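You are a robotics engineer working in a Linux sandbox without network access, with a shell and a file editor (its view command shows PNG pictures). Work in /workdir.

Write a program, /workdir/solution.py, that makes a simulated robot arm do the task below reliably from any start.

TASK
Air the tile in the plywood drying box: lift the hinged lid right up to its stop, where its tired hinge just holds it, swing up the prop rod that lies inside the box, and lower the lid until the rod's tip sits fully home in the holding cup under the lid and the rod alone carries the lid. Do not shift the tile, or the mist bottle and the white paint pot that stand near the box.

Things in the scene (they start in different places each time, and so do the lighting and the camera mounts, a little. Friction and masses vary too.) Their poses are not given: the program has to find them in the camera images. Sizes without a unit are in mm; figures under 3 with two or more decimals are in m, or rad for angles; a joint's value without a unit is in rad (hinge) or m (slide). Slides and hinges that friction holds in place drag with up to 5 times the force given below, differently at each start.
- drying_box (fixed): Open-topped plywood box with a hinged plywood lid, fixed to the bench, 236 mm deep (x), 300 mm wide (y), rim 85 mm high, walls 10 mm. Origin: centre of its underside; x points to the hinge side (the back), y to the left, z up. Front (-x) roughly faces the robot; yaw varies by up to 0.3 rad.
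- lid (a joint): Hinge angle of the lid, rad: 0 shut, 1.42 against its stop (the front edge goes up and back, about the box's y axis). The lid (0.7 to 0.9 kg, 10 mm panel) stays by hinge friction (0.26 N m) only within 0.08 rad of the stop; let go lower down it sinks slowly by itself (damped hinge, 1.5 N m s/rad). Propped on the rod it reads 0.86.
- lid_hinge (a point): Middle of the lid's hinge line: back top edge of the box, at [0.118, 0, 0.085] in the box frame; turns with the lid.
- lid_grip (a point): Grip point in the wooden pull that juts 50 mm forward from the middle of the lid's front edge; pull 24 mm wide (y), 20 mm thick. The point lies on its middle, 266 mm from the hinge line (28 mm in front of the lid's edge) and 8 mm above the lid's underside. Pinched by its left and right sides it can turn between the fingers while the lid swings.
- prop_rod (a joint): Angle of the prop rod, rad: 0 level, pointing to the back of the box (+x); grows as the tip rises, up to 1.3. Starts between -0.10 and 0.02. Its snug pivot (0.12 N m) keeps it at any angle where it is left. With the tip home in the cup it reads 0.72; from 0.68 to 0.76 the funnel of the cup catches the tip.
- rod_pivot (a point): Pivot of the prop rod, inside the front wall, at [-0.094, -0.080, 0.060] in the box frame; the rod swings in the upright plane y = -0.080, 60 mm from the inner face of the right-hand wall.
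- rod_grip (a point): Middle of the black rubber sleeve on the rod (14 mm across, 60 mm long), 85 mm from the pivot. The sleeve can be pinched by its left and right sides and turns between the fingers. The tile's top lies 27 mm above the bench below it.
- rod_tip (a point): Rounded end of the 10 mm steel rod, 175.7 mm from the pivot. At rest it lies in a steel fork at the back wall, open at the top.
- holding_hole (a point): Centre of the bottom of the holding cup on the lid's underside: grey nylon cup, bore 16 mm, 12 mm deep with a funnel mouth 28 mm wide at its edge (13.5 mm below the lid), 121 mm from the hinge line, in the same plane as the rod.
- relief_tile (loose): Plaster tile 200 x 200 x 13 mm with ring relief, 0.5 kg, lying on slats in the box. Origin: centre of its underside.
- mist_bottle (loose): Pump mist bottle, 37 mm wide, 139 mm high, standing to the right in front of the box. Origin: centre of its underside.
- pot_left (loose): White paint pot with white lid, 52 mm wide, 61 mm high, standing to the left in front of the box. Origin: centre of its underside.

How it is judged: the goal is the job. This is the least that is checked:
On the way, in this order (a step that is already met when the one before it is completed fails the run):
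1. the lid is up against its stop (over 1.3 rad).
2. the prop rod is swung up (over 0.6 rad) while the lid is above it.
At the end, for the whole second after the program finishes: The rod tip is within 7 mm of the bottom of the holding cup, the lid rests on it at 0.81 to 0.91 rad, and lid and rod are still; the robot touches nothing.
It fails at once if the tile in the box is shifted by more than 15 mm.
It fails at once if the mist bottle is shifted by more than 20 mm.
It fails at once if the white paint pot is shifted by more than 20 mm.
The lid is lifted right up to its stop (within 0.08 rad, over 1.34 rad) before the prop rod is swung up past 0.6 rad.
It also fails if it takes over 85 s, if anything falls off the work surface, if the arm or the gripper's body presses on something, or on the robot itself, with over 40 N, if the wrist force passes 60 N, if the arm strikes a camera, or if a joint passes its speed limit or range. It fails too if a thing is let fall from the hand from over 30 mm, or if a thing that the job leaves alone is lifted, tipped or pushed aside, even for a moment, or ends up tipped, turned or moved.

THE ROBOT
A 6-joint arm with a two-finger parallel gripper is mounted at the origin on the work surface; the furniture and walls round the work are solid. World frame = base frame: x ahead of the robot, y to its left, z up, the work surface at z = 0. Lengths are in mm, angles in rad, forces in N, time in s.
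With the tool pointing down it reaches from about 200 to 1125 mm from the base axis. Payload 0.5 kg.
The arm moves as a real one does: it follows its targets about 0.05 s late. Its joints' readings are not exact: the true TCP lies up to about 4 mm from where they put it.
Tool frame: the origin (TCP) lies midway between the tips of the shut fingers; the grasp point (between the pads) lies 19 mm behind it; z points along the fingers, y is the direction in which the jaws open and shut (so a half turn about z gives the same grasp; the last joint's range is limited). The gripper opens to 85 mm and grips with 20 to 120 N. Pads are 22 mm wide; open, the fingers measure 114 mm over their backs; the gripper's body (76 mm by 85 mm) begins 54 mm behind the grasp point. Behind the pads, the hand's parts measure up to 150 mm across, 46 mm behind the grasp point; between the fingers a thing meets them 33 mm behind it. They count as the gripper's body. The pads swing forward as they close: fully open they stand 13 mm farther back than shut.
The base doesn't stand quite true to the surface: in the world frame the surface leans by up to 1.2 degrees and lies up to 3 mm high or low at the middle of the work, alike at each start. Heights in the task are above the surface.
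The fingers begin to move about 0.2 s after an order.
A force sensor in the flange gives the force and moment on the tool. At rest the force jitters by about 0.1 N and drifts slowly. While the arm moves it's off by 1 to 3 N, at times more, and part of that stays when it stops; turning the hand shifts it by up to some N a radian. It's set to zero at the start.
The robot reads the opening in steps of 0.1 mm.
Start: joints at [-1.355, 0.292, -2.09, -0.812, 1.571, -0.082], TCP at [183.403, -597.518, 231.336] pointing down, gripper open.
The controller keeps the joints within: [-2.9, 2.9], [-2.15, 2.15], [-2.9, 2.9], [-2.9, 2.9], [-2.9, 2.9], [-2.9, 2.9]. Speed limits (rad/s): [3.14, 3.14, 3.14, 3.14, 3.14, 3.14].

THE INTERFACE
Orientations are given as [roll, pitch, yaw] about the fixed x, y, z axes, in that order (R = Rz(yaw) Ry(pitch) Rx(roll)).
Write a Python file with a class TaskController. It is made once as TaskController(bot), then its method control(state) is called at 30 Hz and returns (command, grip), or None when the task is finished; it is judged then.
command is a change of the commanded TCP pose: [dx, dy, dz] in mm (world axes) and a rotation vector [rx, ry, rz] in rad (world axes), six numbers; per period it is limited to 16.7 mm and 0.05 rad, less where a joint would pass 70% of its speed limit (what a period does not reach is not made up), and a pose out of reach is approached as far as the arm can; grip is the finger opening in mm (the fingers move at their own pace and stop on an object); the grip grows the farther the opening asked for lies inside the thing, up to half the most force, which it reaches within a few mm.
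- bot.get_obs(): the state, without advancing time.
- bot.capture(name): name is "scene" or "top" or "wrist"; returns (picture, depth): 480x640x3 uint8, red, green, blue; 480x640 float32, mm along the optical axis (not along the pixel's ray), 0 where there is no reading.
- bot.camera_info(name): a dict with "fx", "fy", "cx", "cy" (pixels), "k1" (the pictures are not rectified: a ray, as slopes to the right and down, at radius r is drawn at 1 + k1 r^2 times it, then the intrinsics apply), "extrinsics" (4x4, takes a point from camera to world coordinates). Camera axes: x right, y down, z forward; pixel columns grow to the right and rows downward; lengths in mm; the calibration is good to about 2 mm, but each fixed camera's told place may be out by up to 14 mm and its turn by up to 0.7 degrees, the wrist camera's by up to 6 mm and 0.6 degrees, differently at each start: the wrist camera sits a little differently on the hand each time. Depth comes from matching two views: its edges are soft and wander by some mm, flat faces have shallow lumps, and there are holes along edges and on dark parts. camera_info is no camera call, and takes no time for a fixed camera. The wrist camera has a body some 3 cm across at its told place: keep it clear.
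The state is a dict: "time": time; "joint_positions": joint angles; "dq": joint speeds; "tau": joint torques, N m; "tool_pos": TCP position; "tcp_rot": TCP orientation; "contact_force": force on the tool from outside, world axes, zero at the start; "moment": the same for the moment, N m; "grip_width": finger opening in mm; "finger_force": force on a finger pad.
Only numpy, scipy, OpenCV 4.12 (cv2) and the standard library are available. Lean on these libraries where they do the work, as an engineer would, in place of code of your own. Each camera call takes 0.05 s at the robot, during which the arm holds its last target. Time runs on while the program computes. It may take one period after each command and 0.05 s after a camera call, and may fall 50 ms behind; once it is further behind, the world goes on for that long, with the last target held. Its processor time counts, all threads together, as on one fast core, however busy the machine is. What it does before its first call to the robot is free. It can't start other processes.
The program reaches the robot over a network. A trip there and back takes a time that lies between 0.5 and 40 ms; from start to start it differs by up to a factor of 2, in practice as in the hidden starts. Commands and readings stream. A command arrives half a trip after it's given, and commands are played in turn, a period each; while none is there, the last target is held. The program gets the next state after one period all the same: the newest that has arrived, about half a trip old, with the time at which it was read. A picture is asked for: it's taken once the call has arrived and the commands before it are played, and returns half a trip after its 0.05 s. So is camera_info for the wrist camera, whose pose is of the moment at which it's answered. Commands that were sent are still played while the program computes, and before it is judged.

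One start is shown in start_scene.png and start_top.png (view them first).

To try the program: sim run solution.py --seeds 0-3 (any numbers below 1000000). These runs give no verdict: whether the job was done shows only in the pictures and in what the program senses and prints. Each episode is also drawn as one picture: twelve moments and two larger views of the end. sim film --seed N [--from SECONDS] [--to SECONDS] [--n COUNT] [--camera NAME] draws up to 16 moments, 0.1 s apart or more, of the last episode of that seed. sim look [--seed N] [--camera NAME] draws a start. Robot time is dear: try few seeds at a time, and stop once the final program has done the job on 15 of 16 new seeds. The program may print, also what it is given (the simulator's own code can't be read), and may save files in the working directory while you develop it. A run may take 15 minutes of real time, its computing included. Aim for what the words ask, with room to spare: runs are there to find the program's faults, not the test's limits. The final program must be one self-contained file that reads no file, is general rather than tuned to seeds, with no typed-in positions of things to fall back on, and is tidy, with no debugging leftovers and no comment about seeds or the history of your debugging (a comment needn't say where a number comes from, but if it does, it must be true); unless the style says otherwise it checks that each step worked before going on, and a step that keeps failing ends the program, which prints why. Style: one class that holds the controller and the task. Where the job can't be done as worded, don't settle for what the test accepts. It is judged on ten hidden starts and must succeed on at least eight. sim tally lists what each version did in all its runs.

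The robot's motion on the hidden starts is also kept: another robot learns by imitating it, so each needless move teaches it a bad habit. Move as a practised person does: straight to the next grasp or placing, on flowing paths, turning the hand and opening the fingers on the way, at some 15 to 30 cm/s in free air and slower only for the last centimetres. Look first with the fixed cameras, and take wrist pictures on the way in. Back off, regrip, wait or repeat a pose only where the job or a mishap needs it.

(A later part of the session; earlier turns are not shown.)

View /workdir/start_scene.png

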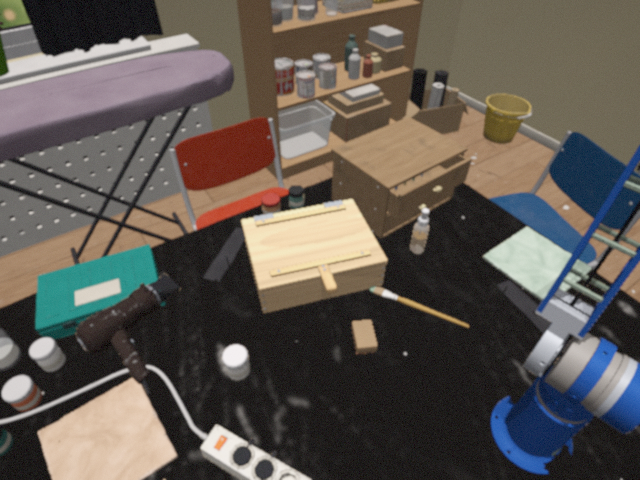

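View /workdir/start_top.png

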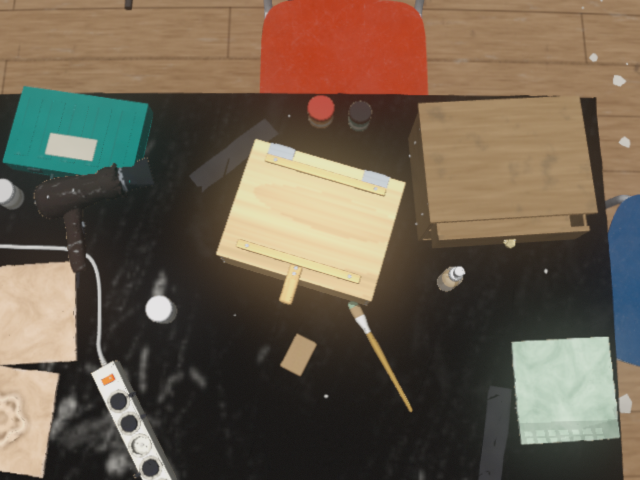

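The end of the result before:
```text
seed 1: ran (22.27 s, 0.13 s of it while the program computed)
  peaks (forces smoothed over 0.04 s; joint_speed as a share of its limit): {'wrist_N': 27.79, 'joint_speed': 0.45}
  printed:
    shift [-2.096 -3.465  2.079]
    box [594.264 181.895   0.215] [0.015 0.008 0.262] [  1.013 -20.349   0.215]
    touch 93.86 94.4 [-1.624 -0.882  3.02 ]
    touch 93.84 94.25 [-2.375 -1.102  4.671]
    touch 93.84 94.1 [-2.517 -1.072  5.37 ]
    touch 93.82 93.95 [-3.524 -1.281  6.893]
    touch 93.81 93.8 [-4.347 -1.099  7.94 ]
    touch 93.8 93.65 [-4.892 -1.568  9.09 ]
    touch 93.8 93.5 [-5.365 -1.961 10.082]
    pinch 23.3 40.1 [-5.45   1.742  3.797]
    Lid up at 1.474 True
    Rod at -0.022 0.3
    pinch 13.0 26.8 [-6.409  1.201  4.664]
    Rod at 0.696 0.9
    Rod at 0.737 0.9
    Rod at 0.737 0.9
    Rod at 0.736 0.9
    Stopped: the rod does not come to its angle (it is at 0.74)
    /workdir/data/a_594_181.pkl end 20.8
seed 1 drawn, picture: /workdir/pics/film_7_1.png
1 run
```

```bash
cd /workdir; cat > lg.py <<'E'
import pickle,sys,numpy as np,cv2
np.set_printoptions(precision=1,suppress=True,linewidth=200,floatmode='fixed')
d=pickle.load(open(sys.argv[1],'rb'));bp,br=d['box'];B=br.as_matrix()
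t0,t1,k=float(sys.argv[2]),float(sys.argv[3]),int(sys.argv[4])
for s in [s for s in d['log'] if t0<=s['time']<=t1][::k]:
    print('%.2f'%s['time'],s['phase'][-22:],(s['tool_pos']-bp)@B,(s['cmd']-s['tool_pos'])@B,'F',(s['contact_force']-s['tare'])@B,'M %.2f'%(s['moment']@B)[1],'%.1f %.0f'%(s['grip_width'],s['finger_force']))
q=np.array([s['joint_positions'] for s in d['log']]);print(q.min(0).round(2).tolist(),q.max(0).round(2).tolist())
ims=[p['im'][...,::-1] for p in d['pics'][2:8]]
while len(ims)<6: ims.append(ims[0]*0)
cv2.imwrite('a.png',np.vstack([np.hstack(ims[:3]),np.hstack(ims[3:])]))
E
python3 lg.py data/a_594_181.pkl 9.5 21 2
```

View /workdir/a.png

View /workdir/pics/film_7_1.png

```text
9.53 ake_shut_lid/move/move [-110.7   58.8   93.9] [-2.7  0.5 12.7] F [ 0.1  0.5 -1.3] M -0.06 0.0 0
9.59 ake_shut_lid/move/move [-112.1   58.8   96.9] [-4.1 -0.6 19.0] F [ 0.6  0.9 -1.4] M -0.04 0.5 0
9.66 ake_shut_lid/move/move [-113.9   58.4  104.5] [-7.4 -2.4 22.5] F [ 0.7 -0.8 -1.8] M -0.03 9.6 0
9.72 ake_shut_lid/move/move [-117.3   57.9  115.0] [-12.0  -5.4  24.3] F [ 1.0 -1.1 -1.6] M -0.03 19.6 0
9.79 ake_shut_lid/move/move [-123.4   56.4  127.1] [-17.0  -8.8  25.1] F [ 0.1 -0.8  1.1] M -0.00 29.5 0
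9.86 ake_shut_lid/move/move [-132.4   52.9  140.2] [-20.6 -10.9  23.9] F [ 0.9 -0.4 -0.0] M 0.04 39.5 0
9.93 ake_shut_lid/move/move [-144.3   47.9  153.5] [-20.2 -11.1  20.1] F [-1.3  0.5 -0.3] M 0.11 49.4 0
9.99 ake_shut_lid/move/move [-157.4   42.4  164.6] [-17.1 -10.1  16.3] F [-1.5  0.7 -0.6] M 0.19 52.0 0
10.06 ake_shut_lid/move/move [-168.9   37.1  173.2] [-13.7  -8.4  13.3] F [-0.8  1.0  1.6] M 0.22 52.0 0
10.12 ake_shut_lid/move/move [-178.3   32.6  179.7] [-10.4  -6.7  10.8] F [-1.6 -0.4  2.0] M 0.22 52.0 0
10.19 ake_shut_lid/move/move [-185.7   29.3  184.5] [-7.1 -5.2  8.6] F [-1.9  1.4  2.4] M 0.25 52.0 0
10.26 ake_shut_lid/move/move [-190.9   26.8  187.7] [-3.8 -3.6  6.6] F [-2.0 -0.5  2.5] M 0.24 52.0 0
10.32 ake_shut_lid/move/move [-194.1   25.3  189.5] [-0.6 -2.4  4.4] F [-2.6 -0.6  1.8] M 0.27 52.0 0
10.39 ake_shut_lid/move/move [-194.9   24.5  190.3] [ 1.5 -2.6  1.0] F [-2.6  0.3  1.0] M 0.25 52.0 0
10.46 ake_shut_lid/move/move [-193.9   23.6  191.6] [ 2.8 -3.7 -5.1] F [-2.4  0.8  2.0] M 0.24 52.0 0
10.53 ake_shut_lid/move/move [-191.8   21.9  190.7] [  4.2  -4.6 -11.4] F [-3.4  0.2  1.8] M 0.24 52.0 0
10.59 ake_shut_lid/move/move [-189.2   19.4  185.8] [  6.2  -5.4 -16.0] F [-1.9 -0.0  1.8] M 0.20 52.0 0
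10.66 ake_shut_lid/move/move [-186.2   16.4  177.7] [  8.9  -5.9 -19.9] F [-3.7 -0.2  2.3] M 0.22 52.0 0
10.72 ake_shut_lid/move/move [-181.7   13.0  167.2] [ 11.2  -6.0 -23.9] F [-3.4  0.2  1.5] M 0.23 52.0 0
10.79 ake_shut_lid/move/move [-175.4    9.3  154.4] [ 11.8  -5.3 -26.1] F [-3.4  2.2  2.0] M 0.23 52.0 0
10.86 ake_shut_lid/move/move [-168.2    5.8  139.2] [ 10.3  -3.6 -23.7] F [-3.1  1.5  2.5] M 0.21 52.0 0
10.93 ake_shut_lid/move/move [-161.8    3.1  124.1] [  8.4  -2.0 -19.0] F [-1.9 -0.5  1.0] M 0.22 52.0 0
10.99 ake_shut_lid/move/move [-156.5    1.5  111.5] [  6.7  -0.9 -14.5] F [-2.0 -0.8  1.5] M 0.22 52.0 0
11.06 ake_shut_lid/move/move [-152.3    0.6  101.8] [  5.0  -0.4 -10.3] F [-4.0  0.8  1.8] M 0.21 52.0 0
11.12 ake_shut_lid/move/move [-149.3    0.2   94.6] [ 3.5 -0.1 -7.0] F [-2.1 -0.1  0.3] M 0.23 52.0 0
11.19 ake_shut_lid/move/move [-147.1    0.0   89.9] [ 3.0 -0.0 -6.0] F [-3.0  0.5  2.0] M 0.21 52.0 0
11.26 ake_shut_lid/move/move [-145.1   -0.1   86.5] [ 2.3  0.1 -6.0] F [-2.2  0.2  1.7] M 0.21 52.0 0
11.32 ake_shut_lid/move/move [-143.0   -0.3   83.0] [ 0.8  0.3 -3.8] F [-2.5  1.4  1.5] M 0.21 52.0 0
11.39 take_shut_lid/pinch [-141.5   -0.5   79.9] [-0.7  0.5 -0.7] F [-0.1 -0.2 -0.1] M 0.19 52.0 0
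11.46 take_shut_lid/pinch [-141.0   -0.7   78.6] [-1.2  0.7  0.6] F [-0.5 -0.1  0.5] M 0.21 52.0 0
11.53 take_shut_lid/pinch [-140.9   -0.7   78.6] [-1.2  0.7  0.6] F [-0.2 -0.1  0.4] M 0.21 52.0 0
11.59 take_shut_lid/pinch [-140.9   -0.8   78.6] [-1.2  0.8  0.6] F [-0.1  0.0  0.1] M 0.21 51.4 0
11.66 take_shut_lid/pinch [-140.9   -0.9   78.6] [-1.2  0.9  0.6] F [ 0.0 -0.1  0.0] M 0.21 42.5 0
11.72 take_shut_lid/pinch [-140.9   -0.9   78.6] [-1.2  0.9  0.6] F [-0.1 -0.1 -0.1] M 0.22 32.5 0
11.79 take_shut_lid/pinch [-141.0   -0.1   78.7] [-1.2  0.1  0.4] F [-3.6  2.7  5.2] M 0.41 23.5 27
11.86 take_shut_lid/pinch [-141.0   -0.1   78.8] [-1.2  0.1  0.4] F [-5.1  3.1  3.9] M 0.71 23.3 40
11.93 raise_lid/swing [-141.0   -0.1   78.8] [-1.2  0.1  2.5] F [-5.0  3.2  3.7] M 0.73 23.3 40
11.99 raise_lid/swing [-141.0   -0.1   78.8] [-1.1  0.1  7.2] F [-4.8  2.9  4.1] M 0.69 23.3 40
12.06 raise_lid/swing [-141.1   -0.1   78.9] [-0.4  0.2 14.4] F [ 4.8  3.4 -6.2] M -0.45 23.3 39
12.12 raise_lid/swing [-141.1   -0.1   82.4] [ 0.8  0.2 20.9] F [  5.9   3.3 -10.2] M 0.09 23.3 39
12.19 raise_lid/swing [-140.8   -0.1   89.2] [ 2.4  0.1 25.3] F [  5.7   3.6 -11.6] M 0.51 23.3 39
12.26 raise_lid/swing [-140.0   -0.1   99.0] [ 3.8  0.2 26.6] F [  4.9   3.0 -12.7] M 0.80 23.3 39
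12.32 raise_lid/swing [-138.5   -0.1  110.2] [ 5.2  0.1 26.4] F [  4.3   0.7 -13.3] M 0.96 23.3 39
12.39 raise_lid/swing [-136.6   -0.0  121.2] [ 6.4  0.1 26.2] F [  3.3   1.3 -12.4] M 1.11 23.3 40
12.46 raise_lid/swing [-134.3   -0.0  131.9] [ 7.7  0.1 26.2] F [  2.1   4.2 -11.5] M 1.25 23.3 40
12.53 raise_lid/swing [-131.5   -0.0  142.3] [ 9.0  0.3 26.4] F [  0.3   5.9 -11.3] M 1.41 23.3 40
12.59 raise_lid/swing [-128.4   -0.0  152.4] [10.3  0.5 26.5] F [  0.9   8.3 -12.1] M 1.54 23.3 40
12.66 raise_lid/swing [-124.9   -0.0  162.4] [11.6  0.8 26.8] F [ -2.0   8.5 -10.3] M 1.78 23.3 41
12.72 raise_lid/swing [-121.0    0.0  172.0] [13.0  1.1 27.2] F [-4.6  9.3 -9.8] M 1.99 23.3 41
12.79 raise_lid/swing [-116.8    0.1  181.4] [14.4  1.3 27.5] F [-6.3  7.3 -9.7] M 2.29 23.3 41
12.86 raise_lid/swing [-112.1    0.1  190.6] [15.8  1.5 27.8] F [-9.1  7.2 -8.7] M 2.77 23.3 42
12.93 raise_lid/swing [-107.1    0.1  199.6] [17.2  1.7 28.2] F [-11.3   6.8  -4.5] M 3.24 23.3 43
12.99 raise_lid/swing [-101.7    0.2  208.3] [18.4  1.8 28.6] F [-16.0   4.8  -2.9] M 3.72 23.3 43
13.06 raise_lid/swing [-95.7   0.2 217.1] [19.2  2.0 28.8] F [-18.5   6.9  -2.0] M 3.95 23.3 44
13.12 raise_lid/swing [-89.0   0.2 226.1] [19.8  2.2 28.5] F [-17.7   7.1  -0.1] M 3.90 23.3 44
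13.19 raise_lid/swing [-81.6   0.2 235.2] [20.0  2.4 27.9] F [-19.6   6.7   0.9] M 3.94 23.3 45
13.26 raise_lid/swing [-73.6   0.3 244.1] [20.0  2.5 27.0] F [-16.7   6.4  -0.8] M 3.72 23.3 45
13.32 raise_lid/swing [-65.1   0.3 252.9] [19.9  2.6 25.9] F [-16.7   6.3   0.3] M 3.70 23.3 45
13.39 raise_lid/swing [-56.2   0.4 261.3] [19.7  2.7 24.9] F [-17.4   7.1   0.6] M 3.52 23.3 46
13.46 raise_lid/swing [-46.9   0.4 269.3] [19.5  2.8 23.9] F [-16.7   4.5   1.8] M 3.36 23.3 46
13.53 raise_lid/swing [-37.4   0.5 276.9] [19.4  2.8 22.8] F [-15.3   5.0  -0.2] M 3.27 23.3 46
13.59 raise_lid/swing [-28.1   0.5 283.8] [20.0  2.8 21.6] F [ -5.6   4.2 -11.8] M 2.22 23.3 44
13.66 raise_lid/swing [-19.5   0.6 289.9] [21.8  2.9 20.4] F [ -1.5   4.7 -14.2] M 2.08 23.3 44
13.72 raise_lid/swing [ -9.5   0.6 296.3] [22.2  2.9 18.7] F [ -6.9   5.0 -10.9] M 2.47 23.3 45
13.79 raise_lid/swing [  1.4   0.7 302.5] [21.9  3.0 16.9] F [-7.7  4.9 -7.2] M 2.59 23.3 46
13.86 raise_lid/swing [ 12.2   0.7 308.1] [21.7  3.0 15.3] F [-7.5  5.3 -8.4] M 2.45 23.3 46
13.93 raise_lid/swing [ 23.2   0.8 313.1] [21.6  3.1 13.9] F [-8.6  5.7 -5.3] M 2.51 23.3 46
13.99 raise_lid/swing [ 34.3   0.9 317.6] [21.4  3.2 12.5] F [-7.8  4.6 -4.4] M 2.47 23.3 47
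14.06 raise_lid/swing [ 45.5   0.9 321.5] [20.0  3.2 10.9] F [-8.5  5.1 -4.0] M 2.39 23.3 47
14.12 raise_lid/swing [ 56.5   1.0 324.9] [16.1  3.3  9.0] F [-8.3  5.6 -3.3] M 2.38 23.3 47
14.19 raise_lid/swing [ 65.8   1.0 327.4] [11.4  3.3  7.4] F [-4.7  4.0 -2.0] M 2.07 23.3 47
14.26 raise_lid/swing [ 72.4   1.1 329.0] [6.9 3.4 6.2] F [-6.7  4.4 -2.1] M 1.99 23.3 47
14.32 raise_lid/swing [ 76.2   1.1 329.8] [4.7 3.5 5.6] F [-5.9  5.1 -2.5] M 1.81 23.3 47
14.39 raise_lid/swing [ 78.0   1.1 330.2] [4.6 3.6 5.5] F [-6.4  4.3 -2.8] M 1.95 23.3 47
14.46 raise_lid/swing [ 79.4   1.1 330.5] [4.8 3.7 5.5] F [-6.2  5.1 -3.7] M 1.97 23.3 47
14.53 raise_lid/swing [ 81.0   1.1 330.8] [4.9 3.8 5.5] F [-5.8  4.9 -3.4] M 1.78 23.3 47
14.59 raise_lid/swing [ 82.7   1.1 331.1] [4.9 3.9 5.4] F [-5.1  4.8 -3.5] M 1.88 23.3 47
14.66 raise_lid/swing [ 84.3   1.1 331.4] [4.9 3.9 5.3] F [-5.1  3.9 -3.6] M 1.81 23.3 47
14.72 raise_lid/swing [ 86.0   1.1 331.7] [4.9 4.0 5.2] F [-5.3  3.7 -2.8] M 1.77 23.3 47
14.79 raise_lid/swing [ 87.7   1.1 331.9] [4.9 4.0 5.1] F [-5.3  3.3 -2.8] M 1.89 23.3 47
14.86 raise_lid/swing [ 89.4   1.1 332.2] [4.8 4.0 5.0] F [-5.6  4.1 -2.2] M 1.81 23.3 47
14.93 raise_lid/swing [ 91.1   1.2 332.5] [4.8 4.1 5.0] F [-6.2  4.2 -2.6] M 1.80 23.3 47
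14.99 raise_lid/swing [ 92.8   1.2 332.7] [4.8 4.1 4.9] F [-5.6  3.3 -2.3] M 1.89 23.3 47
15.06 raise_lid/swing [ 94.5   1.2 333.0] [4.7 4.1 4.8] F [-5.5  3.9 -2.4] M 1.79 23.3 47
15.12 raise_lid/swing [ 96.2   1.2 333.2] [4.7 4.1 4.7] F [-5.9  3.2 -2.2] M 1.76 23.3 47
15.19 raise_lid/swing [ 97.9   1.2 333.4] [4.7 4.1 4.6] F [-5.7  3.5 -3.1] M 1.84 23.3 48
15.26 raise_lid/swing [ 99.6   1.2 333.6] [4.6 4.1 4.5] F [-5.2  4.1 -3.2] M 1.76 23.3 48
15.32 raise_lid/swing [101.4   1.2 333.8] [4.6 4.2 4.5] F [-5.4  3.3 -3.2] M 1.83 23.3 48
15.39 raise_lid/swing [103.1   1.2 334.0] [4.6 4.2 4.4] F [-5.4  3.4 -1.8] M 1.77 23.3 48
15.46 raise_lid/swing [104.8   1.2 334.2] [4.5 4.2 4.3] F [-5.2  3.0 -2.3] M 1.78 23.3 48
15.53 release [106.2   1.2 334.3] [4.0 4.2 4.3] F [-19.4   3.8   4.2] M 3.57 23.3 49
15.59 release [106.2   1.2 334.2] [3.9 4.2 4.3] F [-27.4   3.0   7.4] M 4.63 23.3 50
15.66 release [106.2   1.2 334.2] [3.9 4.2 4.3] F [-26.9   3.0   7.6] M 4.55 23.3 50
15.72 release [106.2   1.2 334.2] [3.9 4.2 4.3] F [-26.9   2.8   7.6] M 4.56 23.3 50
15.79 release [107.5   0.6 335.0] [2.6 4.8 3.5] F [-1.1 -1.2 -1.5] M 0.28 28.1 0
15.86 take_rod/move/move [109.8   0.5 337.4] [-1.6  4.9  1.6] F [-1.0  0.2 -0.3] M 0.18 37.9 0
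15.93 take_rod/move/move [110.4   0.5 338.2] [-6.8  4.8  1.7] F [-0.8  1.1 -0.8] M 0.22 47.8 0
15.99 take_rod/move/move [110.3   0.5 338.2] [-13.9   4.5   2.6] F [ 0.3  0.5 -0.3] M 0.12 51.9 0
16.06 take_rod/move/move [106.1   0.7 337.4] [-19.6   3.4   3.9] F [ 0.7 -1.1 -1.7] M 0.16 51.4 0
16.12 take_rod/move/move [ 97.2   1.2 337.0] [-23.2   1.2   3.6] F [ 0.6 -0.4 -1.7] M 0.18 42.9 0
16.19 take_rod/move/move [ 85.5   1.8 337.1] [-26.2  -2.5   0.7] F [ 0.3  0.3 -0.9] M 0.18 42.0 0
16.26 take_rod/move/move [ 71.9   1.7 336.3] [-28.8  -6.9  -4.3] F [ 1.5  1.9 -0.1] M 0.18 42.0 0
16.32 take_rod/move/move [ 56.4  -0.7 333.1] [-29.0 -10.2  -9.6] F [1.5 2.0 0.5] M 0.19 42.0 0
16.39 take_rod/move/move [ 40.0  -5.3 326.7] [-26.7 -12.0 -13.6] F [1.3 1.7 0.3] M 0.22 42.0 0
16.46 take_rod/move/move [ 24.6 -11.1 317.5] [-23.9 -12.9 -16.4] F [-0.1  1.2 -0.7] M 0.24 42.0 0
16.52 take_rod/move/move [ 10.9 -17.6 306.4] [-21.4 -13.3 -18.6] F [-0.8  0.7 -1.4] M 0.24 42.0 0
16.59 take_rod/move/move [ -1.5 -24.5 295.7] [-18.7 -13.4 -22.1] F [-0.5  1.8 -0.4] M 0.24 42.0 0
16.66 take_rod/move/move [-12.0 -31.5 285.1] [-16.7 -13.4 -26.7] F [-1.2 -0.1  1.0] M 0.22 42.0 0
16.73 take_rod/move/move [-21.1 -38.5 271.8] [-14.7 -13.1 -29.2] F [ 0.3  2.2 -0.2] M 0.23 42.0 0
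16.79 take_rod/move/move [-28.8 -45.5 256.7] [-12.7 -12.6 -30.7] F [-0.4  1.0 -0.1] M 0.24 42.0 0
16.86 take_rod/move/move [-35.1 -52.3 240.6] [-10.5 -11.9 -31.7] F [ 0.7  0.3 -1.4] M 0.24 42.0 0
16.93 take_rod/move/move [-40.0 -58.8 223.8] [ -8.2 -10.9 -32.5] F [1.3 0.2 1.2] M 0.24 42.0 0
16.99 take_rod/move/move [-43.3 -64.8 206.4] [ -5.6  -9.2 -31.5] F [-1.0  0.9  1.6] M 0.24 42.0 0
17.06 take_rod/move/move [-45.1 -70.0 188.6] [ -2.9  -6.9 -27.8] F [-1.2  0.1 -1.5] M 0.26 42.0 0
17.12 take_rod/move/move [-45.2 -73.9 172.3] [ -1.0  -4.8 -22.9] F [-0.5  1.1 -0.6] M 0.25 42.0 0
17.19 take_rod/move/move [-43.8 -76.5 158.7] [ -0.2  -3.1 -17.9] F [ 0.6  1.6 -2.7] M 0.25 42.0 0
17.26 take_rod/move/move [-42.7 -77.6 147.4] [  0.7  -2.3 -12.7] F [-0.8 -0.8 -1.4] M 0.21 42.0 0
17.32 take_rod/move/move [-42.2 -77.9 138.6] [ 1.6 -2.1 -7.4] F [-0.1 -0.0 -2.3] M 0.23 42.0 0
17.39 take_rod/move/move [-41.4 -78.0 132.9] [ 1.2 -2.0 -2.6] F [-0.4 -0.4 -1.5] M 0.22 42.0 0
17.46 take_rod/look [-40.1 -78.3 130.2] [-0.1 -1.7  0.1] F [0.4 0.5 0.1] M 0.20 42.0 0
17.52 take_rod/move/move [-39.5 -78.8 129.9] [ 0.7 -0.9 -0.1] F [ 0.1  0.3 -0.1] M 0.22 42.0 0
17.70 take_rod/move/move [-38.8 -80.2 130.4] [ 1.2  0.5 -3.4] F [-0.1  1.3 -0.7] M 0.23 42.0 0
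17.77 take_rod/move/move [-38.0 -80.6 129.4] [ 2.5  0.9 -7.7] F [-0.9  1.3  0.6] M 0.21 42.0 0
17.83 take_rod/move/move [-36.3 -81.0 125.9] [  3.9   1.3 -11.8] F [0.1 1.3 0.9] M 0.20 42.0 0
17.90 take_rod/move/move [-33.6 -81.7 119.4] [  5.5   2.0 -15.5] F [0.3 0.8 1.0] M 0.21 42.0 0
17.97 take_rod/move/move [-30.1 -82.6 110.4] [  7.1   2.9 -19.0] F [0.6 0.8 0.1] M 0.23 42.0 0
18.03 take_rod/move/move [-25.5 -83.8  99.1] [  7.5   4.1 -19.6] F [0.3 1.5 0.2] M 0.22 42.0 0
18.10 take_rod/move/move [-20.4 -84.5  85.9] [  6.3   4.8 -15.9] F [ 1.5 -0.3 -0.1] M 0.22 42.0 0
18.17 take_rod/move/move [-16.0 -84.8  73.9] [  4.9   5.1 -10.9] F [-0.6  0.6 -0.5] M 0.22 42.0 0
18.23 take_rod/move/move [-12.6 -85.0  64.7] [ 3.5  5.3 -6.3] F [0.2 0.7 0.0] M 0.21 42.0 0
18.30 take_rod/move/move [-10.2 -85.0  58.5] [ 2.6  5.3 -3.7] F [ 0.8  0.5 -0.7] M 0.22 42.0 0
18.37 take_rod/move/move [ -8.5 -84.4  54.7] [ 2.5  4.7 -3.6] F [ 0.1  0.1 -0.4] M 0.22 42.0 0
18.43 take_rod/move/move [ -6.8 -83.6  51.8] [ 1.9  3.9 -3.4] F [-0.4  0.3 -0.1] M 0.22 42.0 0
18.50 take_rod/pinch [ -5.2 -82.9  48.7] [ 0.5  3.2 -0.8] F [0.0 0.0 0.0] M 0.21 42.0 0
18.57 take_rod/pinch [ -4.5 -82.2  46.8] [-0.3  2.5  1.2] F [-0.0 -0.5 -0.5] M 0.22 42.0 0
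18.63 take_rod/pinch [ -4.4 -81.7  46.7] [-0.4  2.0  1.3] F [ 0.5 -0.1 -0.0] M 0.21 42.0 0
18.70 take_rod/pinch [ -4.3 -81.3  46.7] [-0.4  1.6  1.3] F [ 0.4 -0.0  0.3] M 0.20 42.0 0
18.77 take_rod/pinch [ -4.3 -81.1  46.7] [-0.4  1.4  1.3] F [ 0.2  0.2 -0.1] M 0.22 37.3 0
18.83 take_rod/pinch [ -4.3 -80.9  46.7] [-0.4  1.2  1.3] F [-0.3  0.2 -0.0] M 0.22 27.5 0
18.90 take_rod/pinch [ -4.3 -80.9  46.7] [-0.4  1.2  1.3] F [-0.1 -0.3  0.1] M 0.22 17.5 0
18.97 take_rod/pinch [ -4.3 -79.2  46.7] [-0.5 -0.4  1.2] F [-6.2  3.6  4.7] M 0.88 13.0 27
19.03 take_rod/pinch [ -4.3 -79.2  46.7] [-0.5 -0.4  1.3] F [-6.1  3.0  4.7] M 0.83 13.0 27
19.10 raise_rod/swing [ -4.3 -79.2  46.7] [-0.5 -0.4  2.9] F [-5.8  3.1  4.5] M 0.83 13.0 27
19.17 raise_rod/swing [ -4.3 -79.2  46.8] [-0.5 -0.4  7.2] F [-5.0  2.7 -4.6] M 1.29 13.0 26
19.23 raise_rod/swing [ -4.1 -79.2  49.0] [-0.9 -0.4 12.0] F [-2.6  1.2 -9.3] M 1.29 13.0 26
19.30 raise_rod/swing [ -4.0 -79.1  54.4] [-2.4 -0.5 16.3] F [ -3.0  -2.0 -13.1] M 1.25 13.0 26
19.37 raise_rod/swing [ -4.3 -79.1  62.6] [-5.1 -0.5 19.2] F [ -2.7  -3.9 -12.7] M 1.37 13.0 25
19.43 raise_rod/swing [ -5.9 -79.1  73.2] [-7.8 -0.5 18.6] F [ -2.0  -3.3 -12.1] M 1.35 13.0 25
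19.50 raise_rod/swing [ -9.1 -79.2  84.3] [-8.8 -0.5 14.9] F [ -1.0  -2.1 -10.8] M 1.21 13.0 25
19.57 raise_rod/swing [-13.1 -79.2  93.5] [-8.2 -0.5 10.5] F [  0.1  -2.6 -10.9] M 0.94 13.0 25
19.63 raise_rod/swing [-16.6 -79.2  99.7] [-6.7 -0.5  6.8] F [ 0.6 -2.1 -8.9] M 0.74 13.0 25
19.70 raise_rod/swing [-19.0 -79.2 103.4] [-4.8 -0.5  3.5] F [ 0.2 -2.5 -7.7] M 0.59 13.0 25
19.77 raise_rod/look [-20.0 -79.2 104.9] [-3.8 -0.5  2.0] F [ 2.3 -2.5 -8.3] M 0.49 13.0 25
19.83 raise_rod/swing [-20.2 -79.2 105.2] [-0.3  0.0  0.3] F [ 1.8 -1.9 -8.7] M 0.62 13.0 25
20.01 raise_rod/swing [-20.4 -79.2 105.4] [-1.1  0.0  1.4] F [ 2.1 -1.6 -8.9] M 0.61 13.0 25
20.07 raise_rod/look [-21.2 -79.2 106.6] [-0.3  0.0  0.2] F [ 0.1 -1.5 -9.5] M 0.86 13.0 25
20.14 raise_rod/look [-22.2 -79.2 107.8] [ 0.7  0.0 -1.0] F [ 2.8 -0.3 -7.1] M 0.36 13.0 25
20.32 raise_rod/swing [-22.4 -79.3 107.9] [ 0.8 -0.0 -0.9] F [ 3.0  0.3 -7.5] M 0.35 13.0 25
20.38 raise_rod/look [-22.3 -79.3 107.9] [ 0.9  0.0 -1.1] F [ 3.1 -0.0 -5.4] M 0.18 13.0 25
20.45 raise_rod/look [-22.3 -79.3 107.9] [ 0.9  0.0 -1.0] F [ 2.7 -0.0 -3.9] M -0.02 13.0 25
20.63 raise_rod/swing [-22.3 -79.3 107.9] [ 0.8 -0.0 -0.9] F [ 2.7 -0.2 -3.9] M -0.01 13.0 25
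20.70 raise_rod/look [-22.3 -79.3 107.9] [ 0.9  0.0 -1.1] F [ 2.4 -0.2 -1.7] M -0.17 13.0 25
20.77 raise_rod/look [-22.3 -79.3 107.8] [ 0.9 -0.0 -1.0] F [ 1.4 -0.4  1.3] M -0.51 13.0 26
[-1.35, -0.03, -2.74, -2.46, 1.57, -0.23] [0.31, 0.84, -1.97, -0.81, 1.75, 0.05]
```

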